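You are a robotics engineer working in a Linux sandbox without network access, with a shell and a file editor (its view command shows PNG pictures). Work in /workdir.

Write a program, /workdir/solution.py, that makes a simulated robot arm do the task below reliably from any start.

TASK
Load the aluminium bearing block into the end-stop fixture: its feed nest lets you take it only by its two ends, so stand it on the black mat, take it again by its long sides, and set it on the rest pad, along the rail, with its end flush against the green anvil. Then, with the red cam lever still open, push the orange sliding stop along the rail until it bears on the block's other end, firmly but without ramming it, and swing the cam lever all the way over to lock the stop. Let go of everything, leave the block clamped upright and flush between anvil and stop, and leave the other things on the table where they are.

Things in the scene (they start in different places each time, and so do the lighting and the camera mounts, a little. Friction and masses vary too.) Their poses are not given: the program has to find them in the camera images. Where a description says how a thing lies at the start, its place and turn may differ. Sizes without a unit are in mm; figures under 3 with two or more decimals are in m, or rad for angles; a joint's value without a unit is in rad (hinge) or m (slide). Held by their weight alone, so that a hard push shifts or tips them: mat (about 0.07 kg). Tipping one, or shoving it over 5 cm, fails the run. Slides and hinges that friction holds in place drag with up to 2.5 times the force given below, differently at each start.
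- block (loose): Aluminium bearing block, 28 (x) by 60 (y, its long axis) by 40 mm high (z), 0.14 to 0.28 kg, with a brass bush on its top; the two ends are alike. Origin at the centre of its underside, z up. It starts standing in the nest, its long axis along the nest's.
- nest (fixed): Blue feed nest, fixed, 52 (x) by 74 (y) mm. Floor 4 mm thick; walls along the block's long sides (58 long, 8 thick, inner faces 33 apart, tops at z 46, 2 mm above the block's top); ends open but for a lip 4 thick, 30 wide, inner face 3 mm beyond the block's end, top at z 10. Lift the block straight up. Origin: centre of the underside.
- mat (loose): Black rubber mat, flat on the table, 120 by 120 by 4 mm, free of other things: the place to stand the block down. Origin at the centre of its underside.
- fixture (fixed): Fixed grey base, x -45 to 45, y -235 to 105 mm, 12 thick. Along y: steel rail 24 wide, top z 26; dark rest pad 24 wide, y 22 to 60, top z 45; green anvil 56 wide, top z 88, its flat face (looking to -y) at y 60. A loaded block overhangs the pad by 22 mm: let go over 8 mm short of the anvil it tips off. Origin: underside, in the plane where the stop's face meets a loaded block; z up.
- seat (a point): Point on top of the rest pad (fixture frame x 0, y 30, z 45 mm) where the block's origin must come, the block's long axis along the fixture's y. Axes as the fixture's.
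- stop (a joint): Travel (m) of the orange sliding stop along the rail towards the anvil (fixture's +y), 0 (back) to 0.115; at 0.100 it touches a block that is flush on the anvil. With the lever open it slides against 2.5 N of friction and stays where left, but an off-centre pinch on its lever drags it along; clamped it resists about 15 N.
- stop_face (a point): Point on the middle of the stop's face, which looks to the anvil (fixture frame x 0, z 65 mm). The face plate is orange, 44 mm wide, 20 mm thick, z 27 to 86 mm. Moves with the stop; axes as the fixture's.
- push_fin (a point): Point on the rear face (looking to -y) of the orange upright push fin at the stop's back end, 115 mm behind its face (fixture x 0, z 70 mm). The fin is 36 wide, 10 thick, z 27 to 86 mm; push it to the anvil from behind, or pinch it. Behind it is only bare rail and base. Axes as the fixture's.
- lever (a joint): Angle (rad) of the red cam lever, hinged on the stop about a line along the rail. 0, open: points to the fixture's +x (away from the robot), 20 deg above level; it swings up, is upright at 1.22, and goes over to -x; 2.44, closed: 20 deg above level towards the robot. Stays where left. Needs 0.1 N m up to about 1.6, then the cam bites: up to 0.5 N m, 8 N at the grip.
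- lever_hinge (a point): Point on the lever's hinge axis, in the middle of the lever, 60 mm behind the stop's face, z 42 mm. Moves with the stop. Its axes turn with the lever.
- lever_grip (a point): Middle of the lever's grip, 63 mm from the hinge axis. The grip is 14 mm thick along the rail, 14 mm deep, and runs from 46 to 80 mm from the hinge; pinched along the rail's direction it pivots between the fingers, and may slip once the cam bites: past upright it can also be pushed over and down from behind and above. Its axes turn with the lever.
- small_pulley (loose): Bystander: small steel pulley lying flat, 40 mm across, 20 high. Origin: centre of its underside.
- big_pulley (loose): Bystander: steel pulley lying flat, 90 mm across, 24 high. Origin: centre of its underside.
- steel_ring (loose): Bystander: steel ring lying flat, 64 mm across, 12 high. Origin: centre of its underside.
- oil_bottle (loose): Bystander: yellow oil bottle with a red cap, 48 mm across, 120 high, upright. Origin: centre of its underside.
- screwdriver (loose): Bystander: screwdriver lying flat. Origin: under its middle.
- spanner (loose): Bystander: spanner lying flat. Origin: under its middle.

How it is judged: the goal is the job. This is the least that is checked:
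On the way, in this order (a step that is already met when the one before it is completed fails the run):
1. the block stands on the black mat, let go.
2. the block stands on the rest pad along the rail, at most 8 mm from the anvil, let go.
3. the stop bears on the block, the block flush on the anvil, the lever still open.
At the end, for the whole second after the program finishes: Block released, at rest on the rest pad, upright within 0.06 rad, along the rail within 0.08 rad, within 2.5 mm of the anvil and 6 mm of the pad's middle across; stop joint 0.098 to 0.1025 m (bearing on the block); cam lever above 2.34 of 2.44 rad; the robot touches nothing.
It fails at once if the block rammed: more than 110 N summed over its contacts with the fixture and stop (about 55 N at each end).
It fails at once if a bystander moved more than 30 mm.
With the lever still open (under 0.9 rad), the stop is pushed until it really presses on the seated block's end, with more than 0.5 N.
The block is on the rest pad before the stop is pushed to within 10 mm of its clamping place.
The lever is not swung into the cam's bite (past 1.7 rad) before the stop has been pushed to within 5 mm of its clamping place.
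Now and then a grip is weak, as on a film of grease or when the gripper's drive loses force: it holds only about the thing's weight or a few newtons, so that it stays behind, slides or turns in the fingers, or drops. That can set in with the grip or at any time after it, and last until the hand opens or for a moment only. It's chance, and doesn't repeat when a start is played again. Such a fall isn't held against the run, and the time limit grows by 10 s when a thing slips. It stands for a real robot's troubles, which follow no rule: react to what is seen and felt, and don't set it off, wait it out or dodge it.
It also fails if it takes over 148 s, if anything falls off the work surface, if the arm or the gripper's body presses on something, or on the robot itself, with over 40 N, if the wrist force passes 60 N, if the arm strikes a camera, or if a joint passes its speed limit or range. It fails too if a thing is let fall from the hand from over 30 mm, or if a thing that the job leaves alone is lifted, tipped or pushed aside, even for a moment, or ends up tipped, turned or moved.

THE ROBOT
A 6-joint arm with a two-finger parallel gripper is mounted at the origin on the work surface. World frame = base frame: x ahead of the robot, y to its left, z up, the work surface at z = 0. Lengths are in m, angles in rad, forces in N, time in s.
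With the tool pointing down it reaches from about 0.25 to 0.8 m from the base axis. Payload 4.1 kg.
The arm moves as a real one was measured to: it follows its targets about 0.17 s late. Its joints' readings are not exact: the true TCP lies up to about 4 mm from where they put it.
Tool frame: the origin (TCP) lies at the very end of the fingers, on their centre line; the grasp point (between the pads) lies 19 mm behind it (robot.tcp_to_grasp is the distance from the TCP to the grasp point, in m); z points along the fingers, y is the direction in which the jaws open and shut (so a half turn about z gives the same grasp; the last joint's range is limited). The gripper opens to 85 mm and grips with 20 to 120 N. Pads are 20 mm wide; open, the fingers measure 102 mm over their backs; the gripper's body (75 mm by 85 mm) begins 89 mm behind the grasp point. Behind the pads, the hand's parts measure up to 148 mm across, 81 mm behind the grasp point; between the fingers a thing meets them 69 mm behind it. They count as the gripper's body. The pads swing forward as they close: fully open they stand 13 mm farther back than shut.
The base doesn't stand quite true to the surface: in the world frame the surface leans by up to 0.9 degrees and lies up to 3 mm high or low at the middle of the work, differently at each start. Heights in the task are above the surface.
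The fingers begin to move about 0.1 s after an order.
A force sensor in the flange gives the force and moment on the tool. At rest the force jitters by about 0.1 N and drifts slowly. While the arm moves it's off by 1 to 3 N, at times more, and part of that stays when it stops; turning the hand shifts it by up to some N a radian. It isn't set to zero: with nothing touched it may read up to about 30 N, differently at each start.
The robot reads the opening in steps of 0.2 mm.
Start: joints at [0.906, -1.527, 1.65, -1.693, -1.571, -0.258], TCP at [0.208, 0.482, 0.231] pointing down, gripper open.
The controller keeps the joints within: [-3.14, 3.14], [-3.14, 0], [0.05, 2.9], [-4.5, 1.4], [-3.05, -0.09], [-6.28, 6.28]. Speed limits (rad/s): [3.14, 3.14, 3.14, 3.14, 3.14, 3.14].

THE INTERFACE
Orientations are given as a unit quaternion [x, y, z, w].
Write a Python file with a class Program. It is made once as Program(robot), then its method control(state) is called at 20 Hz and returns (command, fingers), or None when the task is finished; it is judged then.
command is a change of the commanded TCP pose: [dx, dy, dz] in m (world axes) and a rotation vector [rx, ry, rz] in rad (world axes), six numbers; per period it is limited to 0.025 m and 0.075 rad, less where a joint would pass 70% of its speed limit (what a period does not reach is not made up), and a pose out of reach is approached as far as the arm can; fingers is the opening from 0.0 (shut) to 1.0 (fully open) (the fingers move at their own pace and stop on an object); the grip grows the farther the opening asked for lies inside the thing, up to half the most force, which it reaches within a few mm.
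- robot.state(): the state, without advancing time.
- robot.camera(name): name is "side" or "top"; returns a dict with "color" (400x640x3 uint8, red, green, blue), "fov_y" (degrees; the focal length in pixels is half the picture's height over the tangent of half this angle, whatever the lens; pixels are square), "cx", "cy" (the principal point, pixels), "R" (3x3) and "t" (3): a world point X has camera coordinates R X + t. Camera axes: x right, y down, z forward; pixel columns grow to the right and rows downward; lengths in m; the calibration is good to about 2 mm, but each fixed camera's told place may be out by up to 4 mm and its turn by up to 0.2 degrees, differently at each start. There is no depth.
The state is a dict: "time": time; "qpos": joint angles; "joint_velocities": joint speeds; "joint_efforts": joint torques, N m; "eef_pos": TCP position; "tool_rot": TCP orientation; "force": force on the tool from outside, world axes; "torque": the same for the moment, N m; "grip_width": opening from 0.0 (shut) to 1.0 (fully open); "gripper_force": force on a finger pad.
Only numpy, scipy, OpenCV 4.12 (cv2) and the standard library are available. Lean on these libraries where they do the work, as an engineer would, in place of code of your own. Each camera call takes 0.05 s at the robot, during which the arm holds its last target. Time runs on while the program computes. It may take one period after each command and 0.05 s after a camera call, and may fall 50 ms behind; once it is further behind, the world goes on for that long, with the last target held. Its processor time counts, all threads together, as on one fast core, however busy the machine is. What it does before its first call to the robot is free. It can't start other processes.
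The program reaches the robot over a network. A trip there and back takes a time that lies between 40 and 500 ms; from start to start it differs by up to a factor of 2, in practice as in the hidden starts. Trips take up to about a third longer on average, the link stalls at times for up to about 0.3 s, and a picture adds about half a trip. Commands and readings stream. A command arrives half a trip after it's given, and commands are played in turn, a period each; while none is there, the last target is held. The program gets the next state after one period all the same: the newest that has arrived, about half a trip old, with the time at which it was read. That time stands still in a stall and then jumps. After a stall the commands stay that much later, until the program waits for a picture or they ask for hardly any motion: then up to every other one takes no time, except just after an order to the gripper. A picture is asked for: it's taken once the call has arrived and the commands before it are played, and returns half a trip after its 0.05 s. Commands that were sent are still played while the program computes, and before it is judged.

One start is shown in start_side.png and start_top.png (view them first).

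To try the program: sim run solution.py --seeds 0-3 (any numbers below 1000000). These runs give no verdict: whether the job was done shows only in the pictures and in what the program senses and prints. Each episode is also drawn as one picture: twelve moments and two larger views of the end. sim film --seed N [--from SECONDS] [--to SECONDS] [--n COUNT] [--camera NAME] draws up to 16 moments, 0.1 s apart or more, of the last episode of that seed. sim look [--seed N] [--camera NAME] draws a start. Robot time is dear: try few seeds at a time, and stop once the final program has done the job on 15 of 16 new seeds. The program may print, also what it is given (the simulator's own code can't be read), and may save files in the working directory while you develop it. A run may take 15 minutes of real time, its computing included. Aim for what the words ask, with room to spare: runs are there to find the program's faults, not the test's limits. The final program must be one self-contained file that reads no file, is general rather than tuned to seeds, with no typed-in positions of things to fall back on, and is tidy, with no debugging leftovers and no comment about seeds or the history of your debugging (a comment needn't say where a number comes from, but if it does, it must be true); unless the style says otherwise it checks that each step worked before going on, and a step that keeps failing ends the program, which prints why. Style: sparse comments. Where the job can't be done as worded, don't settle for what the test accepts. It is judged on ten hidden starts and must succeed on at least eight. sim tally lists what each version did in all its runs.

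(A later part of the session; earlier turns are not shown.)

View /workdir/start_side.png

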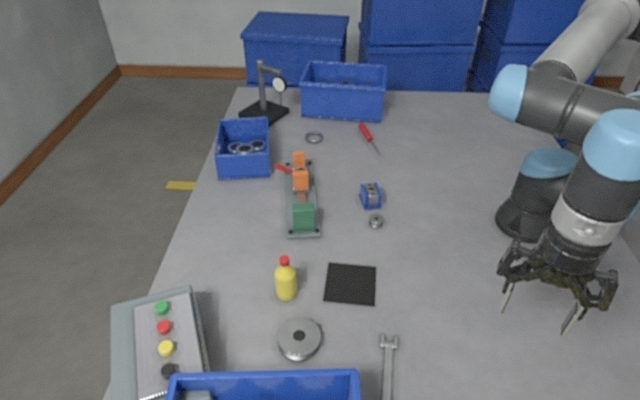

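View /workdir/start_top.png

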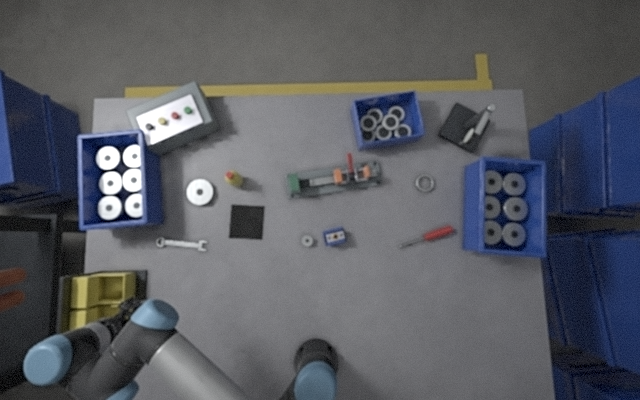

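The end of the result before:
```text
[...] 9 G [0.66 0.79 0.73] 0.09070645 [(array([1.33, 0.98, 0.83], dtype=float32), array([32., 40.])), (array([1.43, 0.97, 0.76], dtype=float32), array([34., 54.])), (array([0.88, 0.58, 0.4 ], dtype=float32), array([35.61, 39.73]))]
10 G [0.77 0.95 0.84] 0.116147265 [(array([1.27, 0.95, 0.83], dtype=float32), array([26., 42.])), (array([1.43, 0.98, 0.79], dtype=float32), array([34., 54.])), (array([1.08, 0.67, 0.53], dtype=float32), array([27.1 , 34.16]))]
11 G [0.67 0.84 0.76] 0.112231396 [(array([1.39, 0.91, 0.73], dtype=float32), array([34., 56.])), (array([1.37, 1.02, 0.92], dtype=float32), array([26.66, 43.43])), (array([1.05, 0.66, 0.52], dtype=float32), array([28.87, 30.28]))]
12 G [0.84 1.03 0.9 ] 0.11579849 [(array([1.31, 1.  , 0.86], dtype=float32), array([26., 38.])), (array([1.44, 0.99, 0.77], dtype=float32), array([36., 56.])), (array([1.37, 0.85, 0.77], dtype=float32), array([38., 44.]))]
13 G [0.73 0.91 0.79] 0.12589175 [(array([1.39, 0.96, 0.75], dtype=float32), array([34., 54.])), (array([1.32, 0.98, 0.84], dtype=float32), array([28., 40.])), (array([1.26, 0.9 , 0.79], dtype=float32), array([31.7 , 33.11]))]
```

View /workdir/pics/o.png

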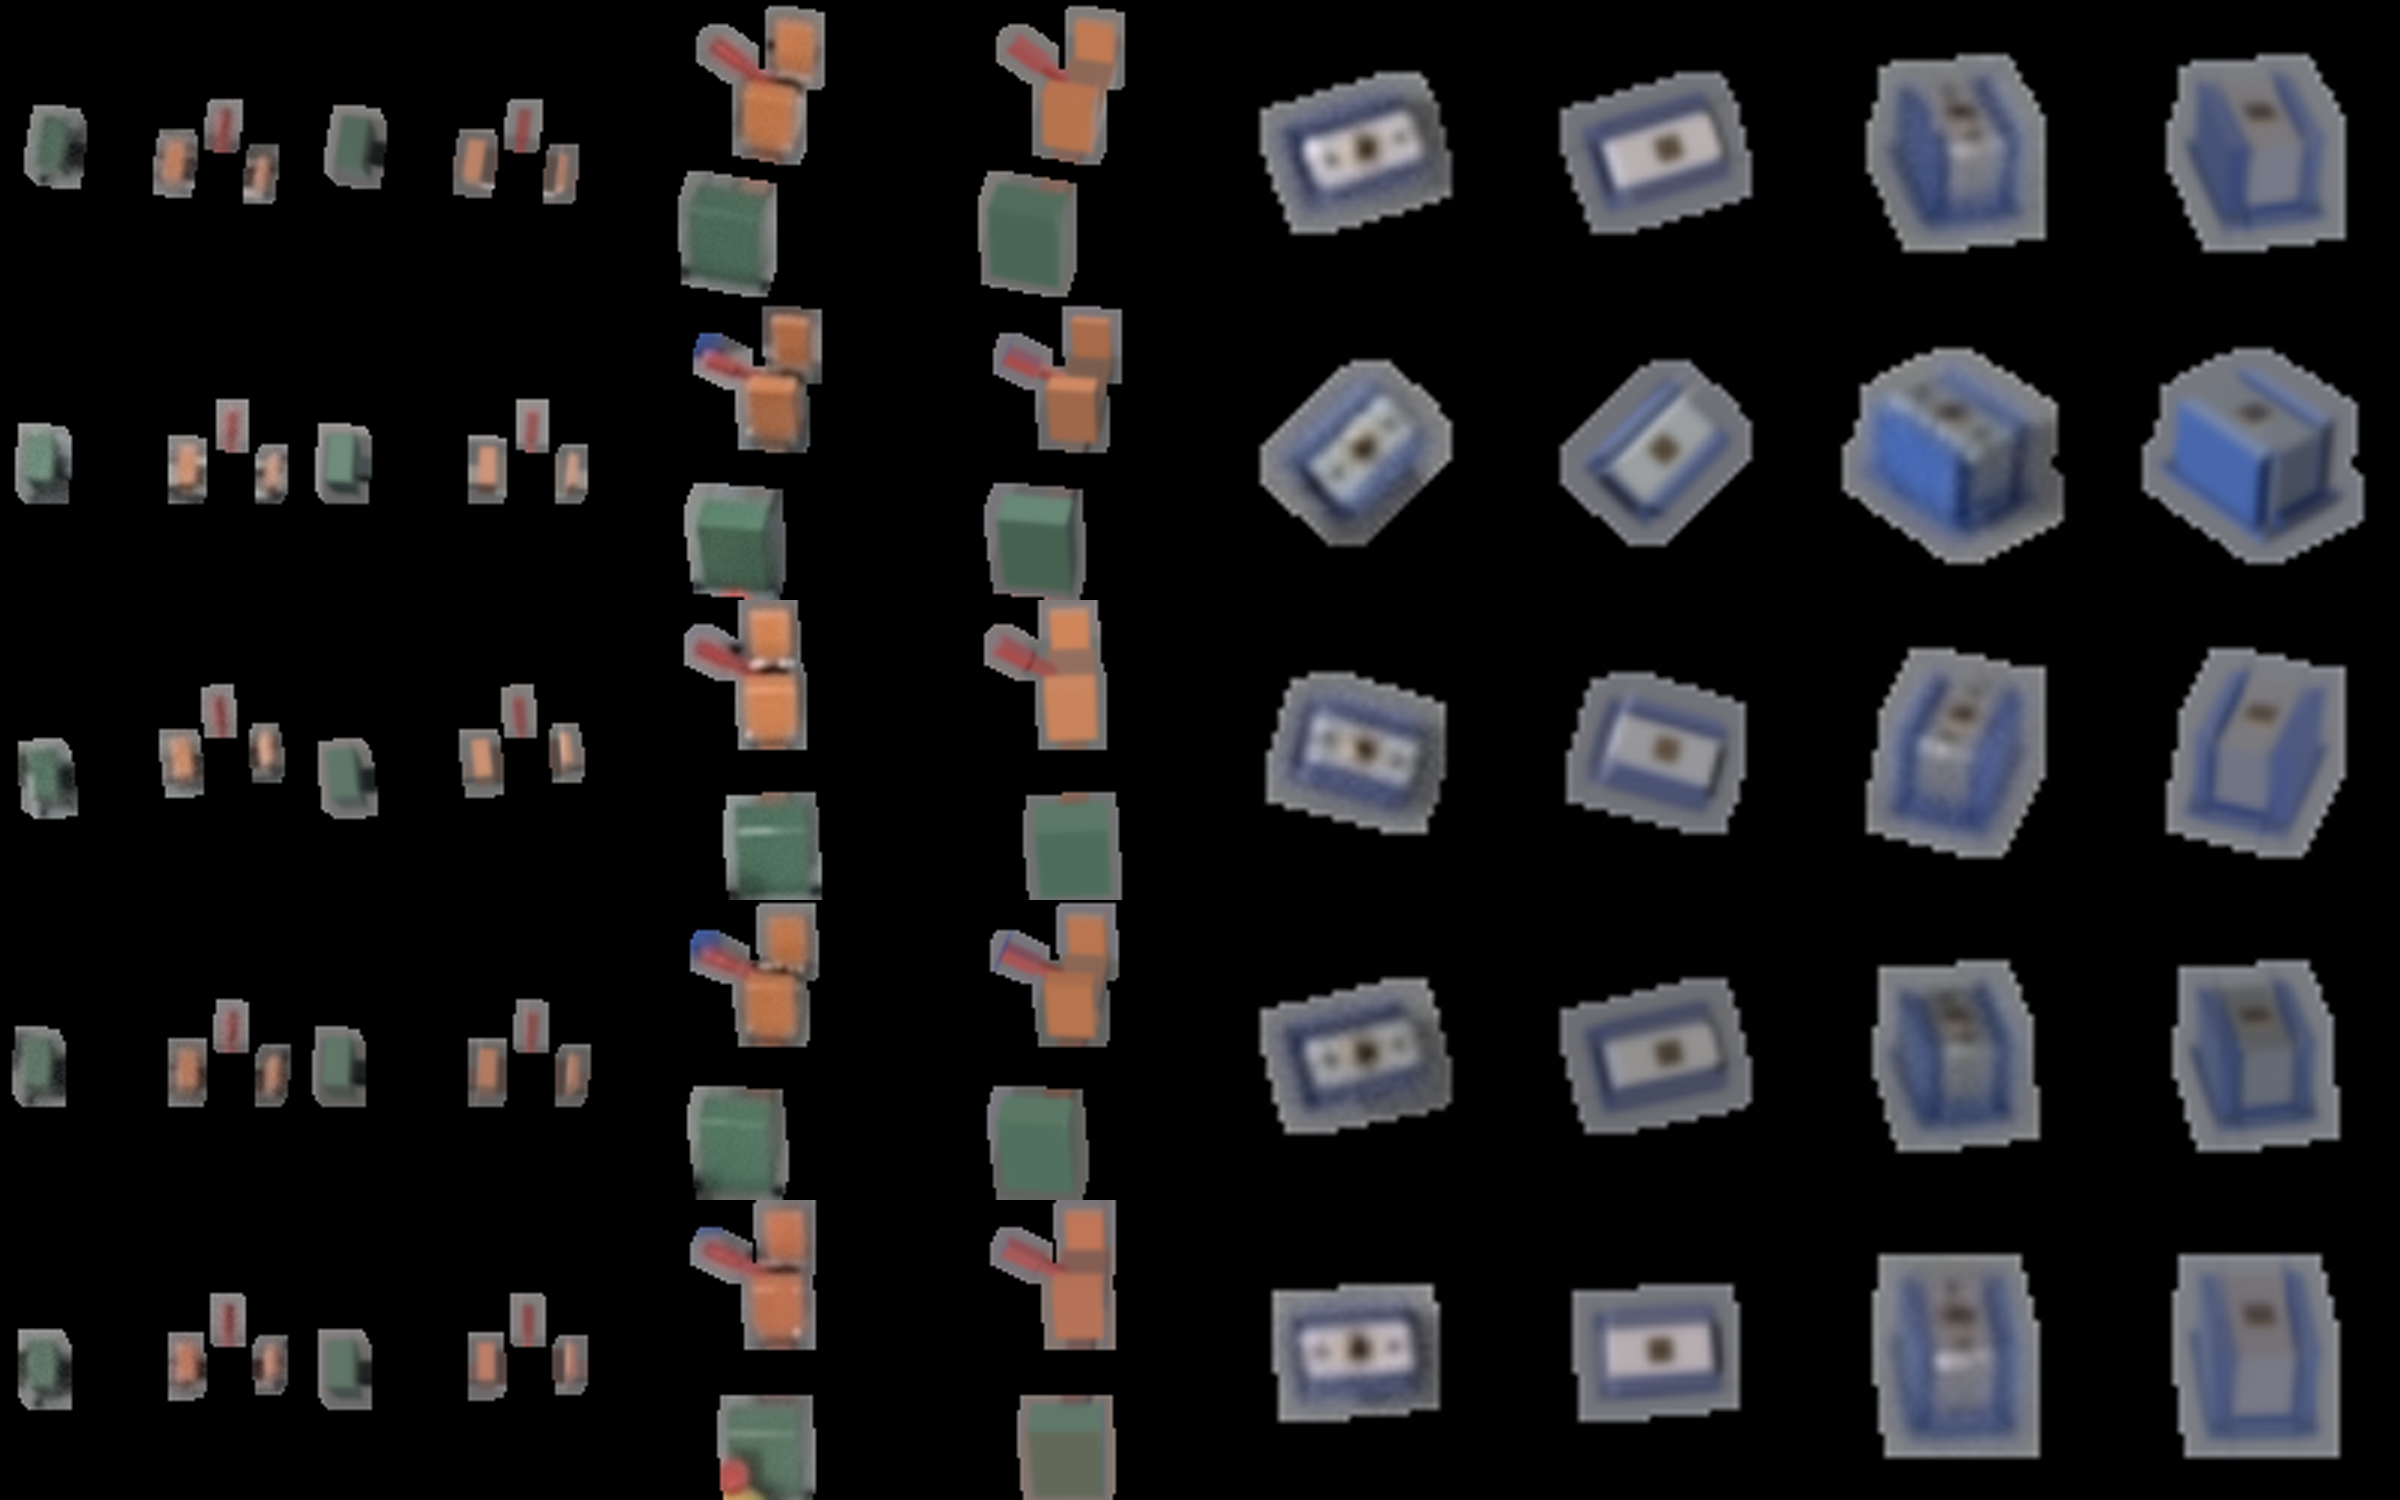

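```bash
cd /workdir; python3 - <<'E'
s=open('vis.py').read()
a=s.index('def box('); b=s.index('# ---------------------------------------------------------------- vision')
s=s[:a]+'''Box = namedtuple("Box", "part corners")


def box(part, x, y, z):
    """A box given by its three ranges in mm."""
    return Box(part, np.array([x, y, z])[np.arange(3), CORNERS] * MM)


def placed(boxes, R, p):
    return [Box(b.part, b.corners @ R.T + p) for b in boxes]


MAT = [box("mat", (-60, 60), (-60, 60), (0, 4))]
BLOCK = [box("block", (-14, 14), (-30, 30), (0, 40)), box("bush", (-6, 6), (-6, 6), (40, 40.5)),
         box("hole", (-3, 3), (17, 23), (40, 40.1)), box("hole", (-3, 3), (-23, -17), (40, 40.1))]
NEST = [box("nest", (-26, 26), (-37, 37), (0, 4)),
        box("nest", (-24.5, -16.5), (-29, 29), (4, 46)), box("nest", (16.5, 24.5), (-29, 29), (4, 46)),
        box("nest", (-15, 15), (-37, -33), (4, 10)), box("nest", (-15, 15), (33, 37), (4, 10))]
FRAME = [box("base", (-45, 45), (-235, 105), (0, 12)), box("rail", (-12, 12), (-225, 22), (12, 26)),
         box("pad", (-12, 12), (22, 60), (12, 45)), box("anvil", (-28, 28), (60, 90), (12, 88))]
STOP = [box("stop", (-22, 22), (-20, 0), (27, 86)), box("carriage", (-22, 22), (-105, -20), (27, 36)),
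        box("carriage", (-19, 19), (-76, -44), (36, 54)), box("stop", (-18, 18), (-115, -105), (27, 86))]
LEVER = [box("lever", (20, 46), (-5, 5), (-5, 5)), box("lever", (46, 80), (-7, 7), (-7, 7))]
HINGE = np.array([0, -60, 42]) * MM
LEVER_RISE = np.radians(20)


def fixture_boxes(travel, lever):
    face = np.array([0, travel - 0.1, 0])
    return FRAME + placed(STOP, EYE, face) + placed(LEVER, rot_y(-LEVER_RISE - lever), face + HINGE)


'''+s[b:]
s='from collections import namedtuple\n\n'+s
s=s.replace("    BLUR = 0.5\n","    BLUR = np.array([0.5, 0.8], np.float32)\n")
s=s.replace("self.project(b)).astype(np.int32)","self.project(b.corners)).astype(np.int32)")
s=s.replace("""        lo = [b.min(0) for b in boxes]
        hi = [b.max(0) for b in boxes]
""","""        boxes = [b.corners for b in boxes]
""")
a=s.index('    def coverage'); b=s.index('CELL = ')
s=s[:a]+'''    def coverage(self, boxes, layers, uv):
        """Share of each pixel that every visible face covers (last: the background), blurred as grey and as hue."""
        free, rows = np.ones((2, 1, len(uv)), np.float32), []
        for i, faces in layers[::-1]:
            quad = self.project(boxes[i].corners)[faces].astype(np.float32)
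            edge = np.roll(quad, -1, axis=1) - quad
            n = np.stack([edge[..., 1], -edge[..., 0]], -1) / (np.linalg.norm(edge, axis=2, keepdims=True) + 1e-9)
            depth = n @ uv.T - np.sum(n * quad, axis=2, keepdims=True)
            inside = np.tanh(depth / (2 * self.BLUR[:, None, None, None]))
            strips = np.maximum(inside[:, :, :2] + inside[:, :, 2:], 0)
            share = strips[:, :, 0] * strips[:, :, 1] / 4
            rows.append(share * free)
            free = free * np.maximum(1 - share.sum(1, keepdims=True), 0)
        return np.concatenate(rows + [free], axis=1).astype(float)


class Match:
    """Compares boxes with a view, giving each face the flat colour that suits it best."""

    def __init__(self, view, boxes, focus, grey_weight):
        self.view, self.layers = view, view.layers(boxes)
        px = view.pixels_near([b for b in boxes if b.part in focus], 3)
        self.uv = px.astype(np.float32)
        self.seen = view.rgb[px[:, 1], px[:, 0]] @ View.CHANNELS * (grey_weight, 1, 1)
        self.parts = np.array([boxes[i].part for i, faces in self.layers[::-1] for _ in faces] + ["table"])
        same = self.parts[:, None] == self.parts
        self.alike = 1.01 * np.eye(len(same)) - same / same.sum(0)
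        self.weight = np.ones(len(px))

    def residual(self, boxes):
        grey, hue = self.view.coverage(boxes, self.layers, self.uv)
        colours, drawn = [], []
        for cover, seen, pull in ((grey, self.seen[:, :1], 0.5), (hue, self.seen[:, 1:], 3)):
            weighted = cover * self.weight ** 2
            colours.append(np.linalg.solve(weighted @ cover.T + pull * self.alike, weighted @ seen))
            drawn.append(cover.T @ colours[-1])
        self.colours, self.drawn = np.hstack(colours), np.hstack(drawn)
        return ((self.drawn - self.seen) * self.weight[:, None]).ravel()

    def discount_outliers(self, boxes):
        for _ in range(3):
            self.residual(boxes)
            miss = np.sum((self.drawn - self.seen) ** 2, axis=1)
            self.weight = 1 / np.sqrt(1 + miss / (8 * np.median(miss)))


def fit(view, model, start, step, focus, grey_weight=0.3, rounds=3):
    """Parameters of model(p) that match the view best, and the share of the picture left unexplained."""
    p, step = np.array(start, float), np.asarray(step)
    for n in range(rounds):
        base, match = p, Match(view, model(p), focus, grey_weight)
        if n:
            match.discount_outliers(model(p))
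        result = least_squares(lambda d: match.residual(model(base + (d - 10) * step)), np.full(len(p), 10.0),
                               diff_step=0.01, max_nfev=4, xtol=2e-3, ftol=2e-3)
        p = base + (result.x - 10) * step
    match.residual(model(p))
    fit.match = match
    return p, np.sum((match.drawn - match.seen) ** 2) / np.sum((match.seen - match.seen.mean(0)) ** 2)


'''+s[b:]
s=s.replace("from scipy.special import expit\n","")
s=s.replace("greens = blobs(g - np.maximum(r, b) > 0.08 * (g + 0.3), 900, 6000)","greens = blobs((g - (r + b) / 2 > 0.05 * (g + 0.3)) & (g > r + 0.04), 700, 6000)")
s=s.replace("(r - b > 0.28 * r) & (r - g > 0.17 * r) & (g - b > 0.07 * r) & (r > 0.6), 120, 3500)","(r - b > 0.13 * (r + 0.3)) & (g - b > 0.04 * r) & (r - g > 0.11 * r), 200, 3500)")
open('vis.py','w').write(s)
s=open('tv.py').read()
s=s.replace('m.pred','m.drawn').replace('range(6)','range(14)').replace('focus=[3,4,6,8]','focus=("anvil","stop","lever")').replace('dict(grey_weight=.5)','dict(grey_weight=.5,focus=("nest",))').replace('dict(grey_weight=1)','dict(grey_weight=1,focus=("mat",))')
open('tv.py','w').write(s)
E
OMP_NUM_THREADS=1 python3 tv.py
cat > t3.py <<'E'
import pickle,vis
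from vis import *
np.set_printoptions(precision=3,suppress=True,linewidth=200)
D=[]
for s in (0,1,2,3,5,7,9,13):
    d=pickle.load(open(f'data/s{s}.pkl','rb')); V=[View(d[n][0]) for n in('top','side')]
    D.append((V,spot_fixture(V[0]),spot_nest(V[0])))
def F(p):
    q=p[5:]
    vis.FRAME[3]=box("anvil",(-28,28),(60,90+q[0]*1e3),(12,88))
    vis.STOP[2]=box("carriage",(-19,19),(-76,-44),(36,54+q[1]*1e3))
    return placed(fixture_boxes(p[3],p[4]),rot_z(p[2]),np.array([p[0],p[1],0]))
N=lambda p:placed(NEST+placed(BLOCK,EYE,UP*.004),rot_z(p[2]),np.array([p[0],p[1],0]))
for bl in ((.4,.8),(.5,.8),(.6,.8),(.7,.8),(.5,.6),(.5,1.0),(.5,1.2)):
    View.BLUR=np.array(bl,'f4'); e=[];P=[]
    for V,f,n in D:
        r=[fit(v,F,f+[.2,0,0],[MM,MM,.005,MM,.02,MM,MM],("anvil","stop","lever")) for v in V]
        P.append([x[0][5:]*1e3 for x in r])
        e.append([x[1] for x in r]+[fit(v,N,n,[MM,MM,.02],("nest",),.5)[1] for v in V])
    print(bl,np.median(e,0),np.median(P,0).ravel())
E
OMP_NUM_THREADS=1 python3 t3.py
```

```text
0
   [ 602.6   93.  -141.6   46.   427. ] spot [  -2.4   -1.2   -2.7    2.7 -427. ] side [  -6.8   -0.6   -2.3   -1.2 -143.5] 0.14 0.04
   [ 463.1 -226.3  294.4] spot [-1.5  8.5 27.4] side [-4.3  2.7  3.4] 0.17 0.11
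   [ 412.   117.8 1423.8] spot [ 0.  -0.3 -0.1] side [-5.2 -0.1  2.7] 0.02 0.01
   t 0.10812925200000001 0.837870667
1
   [652.3  82.1 -67.7  15.1 224.8] spot [  -2.9   -1.9   -7.4    4.5 -224.8] side [   5.2   -4.6   -7.7    0.3 -179.8] 0.15 0.16
   [ 436.1 -113.3  772.9] spot [ -2.2   4.2 -64.3] side [  3.3  -6.8 -37.1] 0.32 0.12
   [508.8 128.5  72.1] spot [ 1.3  0.  -0.8] side [ 4.6 -3.3  8.5] 0.06 0.05
   t 0.0943490800000002 0.8695466519999997
2
   [636.2 138.8 132.2  25.6 296. ] spot [  -2.    -2.3    1.1    5.4 -296. ] side [ 0.   3.1  8.4  0.5 17.5] 0.17 0.07
   [ 499.3 -152.1 -272.9] spot [ 0.4  5.2 -5.4] side [1.1 7.9 1.9] 0.25 0.12
   [476.3 124.2 219.1] spot [-0.1  0.4 -0.4] side [ 0.5  6.4 -3.5] 0.02 0.01
   t 0.07988251499999999 0.713456093
3
   [650.2  74.5 -16.4  11.2 263.4] spot [  -3.9   -1.5   -5.8    3.7 -263.4] side [  -1.     1.4   -4.    -2.  -168.6] 0.13 0.08
   [ 477.  -243.7  244.3] spot [-1.6  8.   0.7] side [-0.4  5.8 -0.6] 0.27 0.09
   [ 488.7   96.8 3078.7] spot [-0.1 -0.5  7.4] side [ -0.7   7.  -14. ] 0.03 0.01
   t 0.08891777500000009 0.7427813670000001
4
   [646.7 102.5  31.1  17.  355.3] spot [  -3.5   -2.4   -0.7    4.9 -355.3] side [  -1.5   -2.4    2.8   -2.3 -141.8] 0.18 0.35
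   [432.5 -58.7  85.8] spot [-1.4  2.9 -9.1] side [-1.4 -7.4 -3.1] 0.21 0.14
   [ 470.8   83.3 2989.9] spot [0.1 0.1 1.3] side [-1.5 -3.4  8.2] 0.03 0.01
   t 0.0711945329999999 0.620916749
5
   [537.3 153.1  81.8  25.1 313.4] spot [  -0.3   -4.   -14.7    6.4 -313.4] side [  2.3   2.5  -7.2   0.9 -27.4] 0.16 0.05
   [ 432.8 -207.7 -348.6] spot [ 1.8  7.1 -0.1] side [  2.3   7.1 -35.4] 0.29 0.37
   [371.9 199.5 176.8] spot [ 1.   0.3 -7. ] side [0.3 3.4 3.2] 0.04 0.03
   t 0.06523908299999981 0.5707862300000004
6
   [ 546.5 -102.4   93.1   29.1  143.8] spot [  -0.6   -0.7   -0.6    7.2 -143.8] side [  0.2   3.   -3.2  -6.7 -57.5] 0.16 0.06
   [533.  118.  199.1] spot [ -1.5  -2.8 -66.6] side [ 0.4 -0.2 -6. ] 0.25 0.23
   [ 404.8 -295.7 2872.9] spot [ 0.2 -0.3  8. ] side [-0.6  1.9  1.3] 0.03 0.02
   t 0.06602677299999993 0.6823427619999993
7
   [609.5  59.3  56.8  47.8 404.7] spot [  -3.6   -2.2   -5.2    4.9 -404.7] side [  -0.1    2.5  -14.6   -2.2 -208.6] 0.12 0.04
   [ 456.    91.7 -117.9] spot [ -1.2  -1.6 -24. ] side [ -0.5   1.9 -14.4] 0.25 0.20
   [ 376.5 -294.6 1528.9] spot [ 0.  -0.5  4.9] side [ 0.4  9.6 -3.1] 0.07 0.02
   t 0.06900881999999964 0.5921547570000003
8
   [618.   33.3 125.2   4.6 345.6] spot [  -1.8   -0.2   -0.8    5.7 -345.6] side [ -1.6   1.1  -3.8  -5.1 -85.7] 0.13 0.05
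   [ 424.4 -102.5  -11.1] spot [-0.4  4.5 11.1] side [-0.8 -4.7 40.5] 0.19 0.41
   [ 477.3  247.6 1683.7] spot [-0.1  0.1 -2.2] side [-1.6  0.5  3. ] 0.02 0.01
   t 0.06804824099999962 0.5449804340000002
9
   [578.6   6.5 -41.5  43.9 372.7] spot [  -1.4    0.6   -8.8    4.1 -372.7] side [ -1.9  11.1  -5.1  -4.5 -98.1] 0.15 0.05
   [552.3 239.2 480.8] spot [  1.5  -3.8 -17.1] side [-2.3 10.  26.6] 0.30 0.22
   [ 409.3 -283.2 1697.8] spot [ 0.  -0.3  1.3] side [ 0.2 11.2 14.8] 0.02 0.01
   t 0.04282748400000003 0.4457297950000001
10
   [ 601.5  205.2 -125.7   40.7  383.7] spot [  -1.5   -4.     0.3    3.7 -383.7] side [ -3.2   5.6  -0.9  -2.3 -97.7] 0.11 0.04
   [ 518.5 -122.4 -713.2] spot [ -0.5   2.4 -72.2] side [ -1.    6.5 -10.8] 0.33 0.06
   [ 455.5  303.4 1554. ] spot [ 0.5  0.6 16.8] side [-3.1  3.5  7.6] 0.02 0.01
   t 0.05097342699999974 0.43718860200000087
11
   [635.   98.5 138.2  43.7 294.9] spot [  -2.1   -2.8   -5.9    6.2 -294.9] side [   9.5    3.1  -12.5   -3.6 -202.5] 0.16 0.12
   [ 490.8   39.4 -863.9] spot [ -1.   -2.1 -45.8] side [  9.    2.4 -35.1] 0.42 0.09
   [ 422.  -106.1  377.9] spot [ 0.4  0.  -3.6] side [ 8.6  4.4 -2.6] 0.04 0.03
   t 0.05124602199999906 0.4632057679999999
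12
   [651.2 214.8 -87.8  47.8  11.5] spot [  0.5  -1.5 -10.1   2.  -11.5] side [ 4.7 -2.3  2.6 -2.2 27.1] 0.27 0.07
   [ 489.4 -107.8 -102.5] spot [ -0.4   5.8 102.5] side [  3.1  -6.4 -32.4] 0.32 0.26
   [435.8 155.5 350.3] spot [ 0.1  0.2 -1.5] side [ 2.7 -0.5  1.3] 0.03 0.01
   t 0.048310264999999575 0.44991465800000086
13
   [632.8  57.4 109.7  26.9 319.6] spot [  -0.7    0.9  -15.1    3.9 -319.6] side [ -5.6  -4.  -10.3  -0.8 -15.1] 0.14 0.10
   [ 551.2 -160.3  -11.9] spot [-1.2  6.3 11.9] side [ -7.9  -4.2 -40.7] 0.23 0.27
   [459.4 151.1 321.4] spot [0.2 0.1 0.4] side [-7.6 -5.6  1.1] 0.02 0.01
   t 0.049133509000000686 0.4746551700000001
(0.4, 0.8) [0.145 0.055 0.273 0.171] [  0.49  -37.803   0.115  -8.668]
(0.5, 0.8) [0.141 0.055 0.263 0.163] [  0.313 -41.77    0.525  -8.895]
(0.6, 0.8) [0.143 0.055 0.258 0.162] [  0.648 -49.49    0.609  -9.04 ]
(0.7, 0.8) [0.141 0.054 0.264 0.162] [  1.232 -36.299   0.734  -8.977]
(0.5, 0.6) [0.157 0.065 0.266 0.175] [  1.162 -33.196   0.576  -8.642]
(0.5, 1.0) [0.135 0.049 0.262 0.16 ] [  0.331 -57.469   0.6    -8.796]
(0.5, 1.2) [0.134 0.048 0.262 0.16 ] [ -0.563 -56.598   0.363  -9.058]
```

```bash
cd /workdir; sed -i 's/np.array(\[0.5, 0.8\], np.float32)/np.array([0.55, 1.0], np.float32)/; s/(-76, -44), (36, 54)/(-76, -44), (36, 46)/' vis.py
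cat > exp_body.py <<'E'

import pickle, time
def tool(yaw):
    return Rotation.from_matrix(np.column_stack([[-np.sin(yaw), np.cos(yaw), 0], [np.cos(yaw), np.sin(yaw), 0], -UP]))
F=lambda p:placed(fixture_boxes(p[3],p[4]),rot_z(p[2]),np.array([p[0],p[1],0]))
N=lambda p:placed(NEST+placed(BLOCK,EYE,UP*.004),rot_z(p[2]),np.array([p[0],p[1],0]))
M=lambda p:placed(MAT,rot_z(p[2]),np.array([p[0],p[1],0]))
class Program:
    def __init__(s, robot):
        s.r=robot; s.g=None; s.log=[]; s.shots=[]; s.marks=[]
    def control(s, st):
        s.st=st
        if s.g is None:
            s.p=st['eef_pos'].copy(); s.R=Rotation.from_quat(st['tool_rot']); s.f=1.; s.g=s.run()
        p,R=s.p.copy(),s.R
        try: next(s.g)
        except StopIteration:
            f='/workdir/data/e_%d.pkl'%time.time_ns(); print(f)
            pickle.dump(dict(log=s.log,shots=s.shots,marks=s.marks),open(f,'wb')); return None
        s.log.append((st,s.p.copy(),s.f))
        return np.r_[s.p-p,(s.R*R.inv()).as_rotvec()],s.f
    def mark(s,n): s.marks.append((n,len(s.log))); print(n,'%.1f'%s.st['time'],np.round(s.st['eef_pos']*1e3,1),np.round((s.st['eef_pos']-s.p)*1e3,1),np.round(s.st['force']-s.f0,1),'%.1f %.1f'%(s.st['grip_width']*85,s.st['gripper_force']))
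    def look(s):
        sh=[s.r.camera(n) for n in('top','side')]; s.shots.append(sh); return [View(x) for x in sh]
    def wait(s,t):
        for _ in range(int(t*20)): yield
    def move(s,p,yaw=None,v=.3):
        p0,R0=s.p,s.R; rv=np.zeros(3)
        if yaw is not None:
            rv=min(((tool(yaw+k)*R0.inv()).as_rotvec() for k in(0,np.pi)),key=np.linalg.norm)
        d=np.linalg.norm(p-p0)
        n=int(20*max(d/v*1.5,np.linalg.norm(rv)*1.5/1.2,np.sqrt(6*d/1.5)))+1
        for i in range(1,n+1):
            u=i/n;u=u*u*(3-2*u); s.p=p0+(p-p0)*u; s.R=Rotation.from_rotvec(rv*u)*R0; yield
    def touch(s,d,dist,thr,v=.003):
        yield from s.wait(1); s.f0=s.st['force']; p0=s.p
        while -(s.st['force']-s.f0)@d<thr and (s.p-p0)@d<dist:
            s.p=s.p+d*v/20; yield
        s.mark('hit'); at=s.st['eef_pos']
        yield from s.wait(1); s.mark('rest')
        yield from s.move(s.p-d*((s.p-at)@d+.0003)); yield from s.wait(1); s.mark('back')
    def ramp(s,w,v=.02):
        while abs(s.f*.085-w)>1e-6:
            s.f+=np.clip(w-s.f*.085,-v/20,v/20)/.085; yield
    def run(s):
        s.f0=s.st['force']
        V=s.look()
        f=np.mean([fit(v,F,spot_fixture(V[0])+[.15],[MM,MM,.005,MM,.02],("anvil","stop","lever"))[0] for v in V],0)
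        n=np.mean([fit(v,N,spot_nest(V[0]),[MM,MM,.02],("nest",),.5)[0] for v in V],0)
        m=spot_mat(V[0]); print(f,n,m)
        P=lambda a,z:np.array([a[0],a[1],z])
        yield from s.move(P(n,.12),n[2]+np.pi/2); yield from s.move(P(n,.017),v=.1); yield from s.wait(1); s.f0=s.st['force']; s.mark('atnest')
        yield from s.ramp(.054,.008); yield from s.wait(1); s.mark('closed')
        yield from s.move(P(n,.1),v=.1); yield from s.wait(1); s.mark('lifted'); s.look()
        yield from s.move(P(m,.1),f[2]); yield from s.move(P(m,.028),v=.1)
        yield from s.touch(-UP,.025,8); zm=s.p[2]
        s.f=1.; yield from s.wait(1.2); s.mark('open')
        yield from s.move(P(m,.1)); yield from s.move(np.array([.27,m[1],.18])); yield from s.wait(.5); s.look()
        yield from s.move(P(m,.1),f[2]+np.pi/2); yield from s.move(P(m,zm),v=.1); yield from s.wait(1); s.f0=s.st['force']
        s.f=.024/.085; yield from s.wait(2); s.mark('closed2')
        Rf=rot_z(f[2]); W=lambda x,y,z:P(f,0)+Rf@np.array([x,y,z])*MM; ay=Rf[:,1]
        yield from s.move(P(m,.14)); yield from s.move(W(0,20,140),f[2]); yield from s.move(W(0,20,70),v=.1); yield from s.wait(.5); s.look()
        yield from s.touch(ay,.025,8); yield from s.move(s.p-ay*.001)
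        yield from s.touch(-UP,.025,8); yield from s.touch(ay,.01,8); seat=s.p
        s.f=.6; yield from s.wait(1.2); s.mark('open')
        yield from s.move(P(s.p,.15)); yield from s.move(np.array([.35,f[1],.18])); s.f=0; yield from s.wait(.5); s.look()
        o=(seat-W(0,30,0))@ay*1e3
        y=f[3]*1e3-215-25
        yield from s.move(W(0,y,150),f[2]+np.pi/2); yield from s.move(W(0,y,65),v=.1); yield from s.wait(1); s.f0=s.st['force']; s.mark('behind')
        yield from s.move(W(0,-115-8.5-8+o,65),v=.05); s.mark('pushed')
        yield from s.touch(ay,.02,12); print('fin y',(s.p-W(0,o,0))@ay)
        yield from s.move(s.p-ay*.01); yield from s.move(P(s.p,.15)); s.f=.036/.085
        def arc(a,r=66): return W(r*np.cos(a+LEVER_RISE),-60+o,42+r*np.sin(a+LEVER_RISE)-12)
        a0=f[4]
        yield from s.move(P(arc(a0),.15)); yield from s.move(arc(a0),v=.1); yield from s.wait(1); s.f0=s.st['force']; s.look()
        yield from s.ramp(.012,.01); yield from s.wait(1); s.mark('pinch')
        for a in np.arange(a0,2.44,.015):
            s.p=arc(a); yield
            if np.linalg.norm(s.st['force']-s.f0)>35: break
        yield from s.wait(1); s.mark('swung'); s.look()
        s.f=.4; yield from s.wait(1.2); yield from s.move(P(s.p,.15)); yield from s.move(np.array([.35,f[1],.18])); yield from s.wait(.5); s.look()
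E
cat vis.py exp_body.py > exp.py; sim run exp.py --seeds 2-3
```

```text
seed 2: ran (99.11 s, 0.28 s of it while the program computed)
  peaks (forces smoothed over 0.04 s; joint_speed as a share of its limit): {'wrist_N': 46.11, 'joint_speed': 0.52}
  printed:
    [0.63622482 0.13989949 0.13593309 0.02569583 0.28259801] [ 0.49977462 -0.1481277  -0.27292577] [np.float64(0.4762000122070313), np.float64(0.1245999755859375), np.float64(0.21866896131309815)]
    atnest 7.2 [ 499.8 -148.1   17. ] [-0.  0.  0.] [0. 0. 0.] 85.0 0.0
    closed 12.1 [ 500.3 -148.8   18. ] [ 0.5 -0.7  1. ] [-5.  -0.6 16.6] 56.7 60.3
    lifted 14.3 [ 499.7 -148.1   99.9] [-0.1  0.1 -0.1] [-0.4  0.1 -2.6] 56.3 64.0
    hit 21.9 [476.1 124.5  20.9] [-0.1 -0.1  1.6] [-4.1 -1.6  9.4] 56.3 64.9
    rest 22.9 [476.3 124.5  20.7] [ 0.1 -0.1  1.4] [-19.5  -2.8  42.3] 56.3 68.1
    back 24.1 [476.1 124.6  21.1] [-0.1  0.  -0.1] [-0.1 -0.7  0.1] 56.3 64.1
    open 25.2 [476.2 124.6  21.2] [-0. -0.  0.] [-0.3 -0.8  1.7] 85.0 0.0
    closed2 34.8 [476.3 124.8  21.7] [0.1 0.2 0.4] [-5.   0.9 10.9] 25.1 52.6
    hit 45.7 [631.9 170.6  69.9] [ 0.3 -2.7 -0.1] [-0.  -8.6  0.6] 25.1 51.9
    rest 46.7 [631.9 170.9  69.9] [ 0.3 -2.4 -0.1] [  0.4 -16.9   1.1] 25.1 52.0
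    back 47.9 [632.  170.2  69.8] [-0.1 -0.1 -0.2] [ 0.3 -0.7 -0.4] 25.1 51.8
    hit 51.6 [632.5 169.3  64.3] [0.3 0.  2.1] [-1.5  0.3  9.1] 25.1 52.7
    rest 52.6 [633.1 169.4  64.1] [0.9 0.1 1.9] [-4.3  0.1 21.3] 25.1 53.8
    back 53.7 [632.1 169.3  64.5] [-0.1  0.  -0.1] [0.  0.6 0.7] 25.1 51.8
    hit 56.0 [632.  170.6  64.6] [ 0.3 -2.6 -0.1] [ 0.  -8.1  0.9] 25.1 51.9
    rest 57.0 [632.  170.9  64.6] [ 0.3 -2.3 -0. ] [  0.2 -16.6   1.5] 25.1 52.0
    back 58.1 [632.  170.3  64.5] [-0.  -0.1 -0.1] [-0.1 -0.2  0.2] 25.1 51.8
    open 59.3 [632.1 170.3  64.6] [-0. -0. -0.] [-0.2 -0.2  1.5] 51.1 0.0
    behind 67.3 [665.3 -72.4  65. ] [-0.  0.  0.] [0. 0. 0.] 0.0 0.0
    pushed 69.8 [6.553e+02 3.000e-01 6.530e+01] [  1.4 -10.    0.3] [-1.1 -4.7  3. ] -0.0 2.0
    hit 75.3 [652.7  19.7  65.4] [ 0.5 -3.8  0.4] [  2.2 -12.   -1.9] -0.0 8.0
    rest 76.3 [652.6  20.1  65.4] [ 0.5 -3.4  0.4] [  3.8 -19.6  -3.7] -0.0 11.8
    back 77.4 [652.8  18.9  65.3] [ 0.1 -0.5  0.3] [ 0.1  1.1 -0.5] -0.0 1.6
    fin y -0.12229973993144976
    pinch 85.6 [697.   88.4  69.1] [0.  0.  0.1] [-1.1  0.4  1.3] 12.5 25.6
    swung 91.9 [607.   75.5  86.7] [ 2.4 -0.2  4.2] [-8.2 -0.4 45.3] 12.5 33.1
    /workdir/data/e_1799213713549542934.pkl
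seed 3: ran (98.35 s, 0.4 s of it while the program computed)
  peaks (forces smoothed over 0.04 s; joint_speed as a share of its limit): {'wrist_N': 46.17, 'joint_speed': 0.43}
  printed:
    [ 0.64956522  0.07527674 -0.01827131  0.00996569  0.16862227] [ 0.47678999 -0.24103251  0.24355216] [np.float64(0.48863079833984374), np.float64(0.09635375976562499), np.float64(3.0860941075272503)]
    atnest 8.0 [ 476.8 -241.    17. ] [ 0. -0.  0.] [0. 0. 0.] 85.0 0.0
    closed 12.9 [ 477.4 -241.4   18. ] [ 0.6 -0.4  1. ] [-2.7  2.1 16.2] 56.5 59.8
    lifted 15.1 [ 476.7 -240.9   99.8] [-0.1  0.1 -0.2] [-0.1 -0.4 -3.4] 56.3 63.7
    hit 23.6 [488.5  96.4  20. ] [-0.1  0.1  1.9] [-3.8  0.4  8.8] 56.3 64.5
    rest 24.6 [488.8  96.5  19.5] [0.1 0.1 1.4] [-22.3   1.4  43. ] 56.3 67.7
    back 25.7 [488.6  96.4  20.2] [-0.1  0.  -0.1] [ 0.6 -0.   0.6] 56.3 63.7
    open 26.9 [488.6  96.4  20.3] [-0. -0.  0.] [ 0.3 -0.   2.5] 85.0 0.0
    closed2 36.8 [488.9  96.4  20.7] [0.3 0.1 0.4] [-1.7  0.8  7.2] 25.1 50.1
    hit 51.8 [650.3 117.6  69.8] [-0.1 -2.7 -0.2] [-0.8 -6.2  1. ] 24.9 45.8
    rest 52.8 [650.3 118.   69.9] [-0.1 -2.4 -0.1] [ -2.7 -17.2   2.4] 24.9 45.9
    back 54.0 [650.3 117.3  69.8] [-0.1 -0.  -0.2] [ 0.  -0.7  0.4] 24.9 45.7
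    hit 56.0 [650.6 116.3  69.6] [0.3 0.  2.3] [-1.4 -0.2  8.3] 24.9 46.5
    rest 56.9 [651.4 116.3  69.3] [ 1. -0.  2.] [-3.4 -0.5 21.8] 24.9 47.7
    back 58.1 [650.3 116.3  69.8] [-0.1 -0.  -0.1] [ 0.6 -0.4  0.5] 24.9 45.8
    hit 60.5 [650.3 117.7  69.8] [-0.1 -3.  -0.1] [-1.4 -8.2  1. ] 24.9 45.9
    rest 61.6 [650.4 118.   69.9] [-0.  -2.6 -0.1] [ -3.2 -18.3   2.1] 24.9 46.0
    back 62.7 [650.3 117.3  69.8] [-0.  -0.1 -0.1] [-0.1 -0.3  0.2] 24.9 45.8
    open 63.9 [650.3 117.4  69.9] [-0. -0.  0.] [-0.4  0.2  1.5] 51.1 0.0
    behind 72.4 [ 645.4 -154.7   65. ] [-0. -0.  0.] [0. 0. 0.] 0.0 0.0
    pushed 75.7 [647.4 -54.7  65.3] [  0.  -10.6   0.3] [ 0.1 -4.7  1. ] -0.0 2.3
    hit 78.1 [647.6 -44.4  65.3] [ 0.1 -4.5  0.3] [ -0.2 -12.7  -2.7] -0.0 9.6
    rest 79.1 [647.6 -44.   65.3] [ 0.1 -4.1  0.3] [  0.1 -21.6  -3.8] -0.0 14.0
    back 80.3 [647.6 -45.4  65.3] [ 0.2 -0.6  0.3] [-0.4  2.6  0.1] -0.0 2.1
    fin y -0.1321419701917207
    pinch 88.9 [706.3  20.   63.3] [ 0.3 -6.4  0.7] [ -2.1 -38.9   2.8] 12.5 24.1
    swung 89.9 [706.3  20.   63.3] [ 0.3 -6.4  0.7] [ -2.3 -38.8   2.9] 12.5 24.1
    /workdir/data/e_1799213720697257582.pkl
seed 2 drawn, picture: /workdir/pics/film_16_2.png
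seed 3 drawn, picture: /workdir/pics/film_16_3.png
2 run
```

View /workdir/pics/film_16_2.png

```bash
cd /workdir; mv data/e_*934.pkl data/e2.pkl; mv data/e_*582.pkl data/e3.pkl; python3 -c "import matplotlib; print(matplotlib.__version__)"; cat > t4.py <<'E'
import pickle
from vis import *
rows=[]
for e,fx,mt in (('e2',(.636,.14),(.476,.124)),('e3',(.65,.075),(.488,.096))):
    d=pickle.load(open(f'data/{e}.pkl','rb'))
    for c in (0,1):
        r=[]
        for k in (2,3,4,5,6,7):
            v=View(d['shots'][k][c]); u=v.project(np.array([*(mt if k==2 else fx),.05])).astype(int); w=40 if c==0 else 55
            r.append(cv2.resize(d['shots'][k][c]['color'][u[1]-w:u[1]+w,u[0]-w:u[0]+w],(400,400),interpolation=cv2.INTER_CUBIC))
        rows.append(np.hstack(r))
cv2.imwrite('pics/o.png',np.vstack(rows)[...,::-1])
E
python3 t4.py
```

View /workdir/pics/o.png

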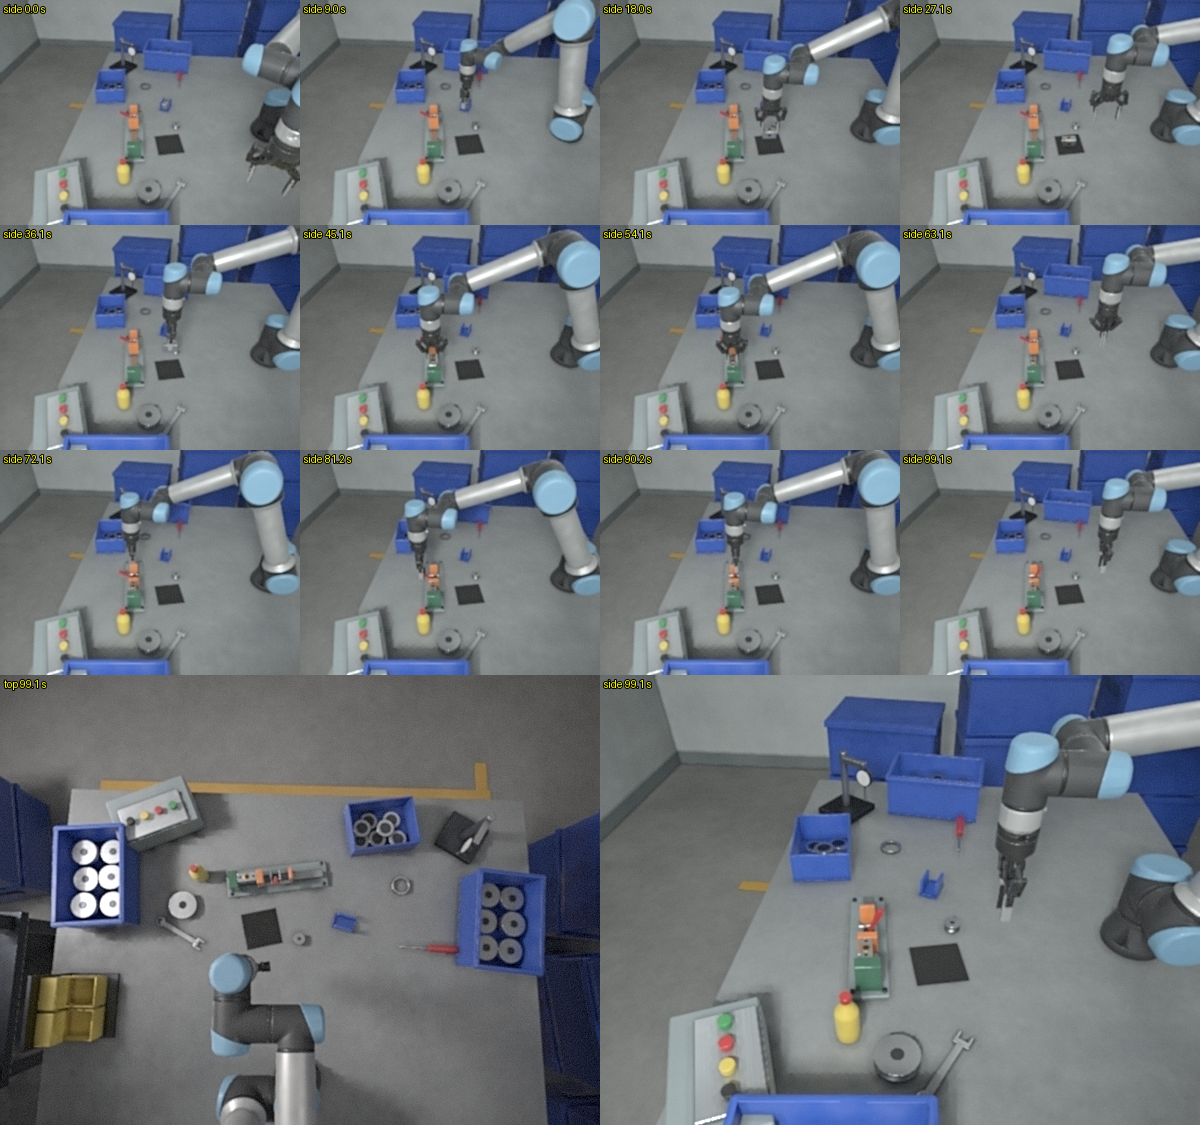

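```text
Traceback (most recent call last):
  File "<string>", line 1, in <module>
    import matplotlib; print(matplotlib.__version__)
    ^^^^^^^^^^^^^^^^^
ModuleNotFoundError: No module named 'matplotlib'
```

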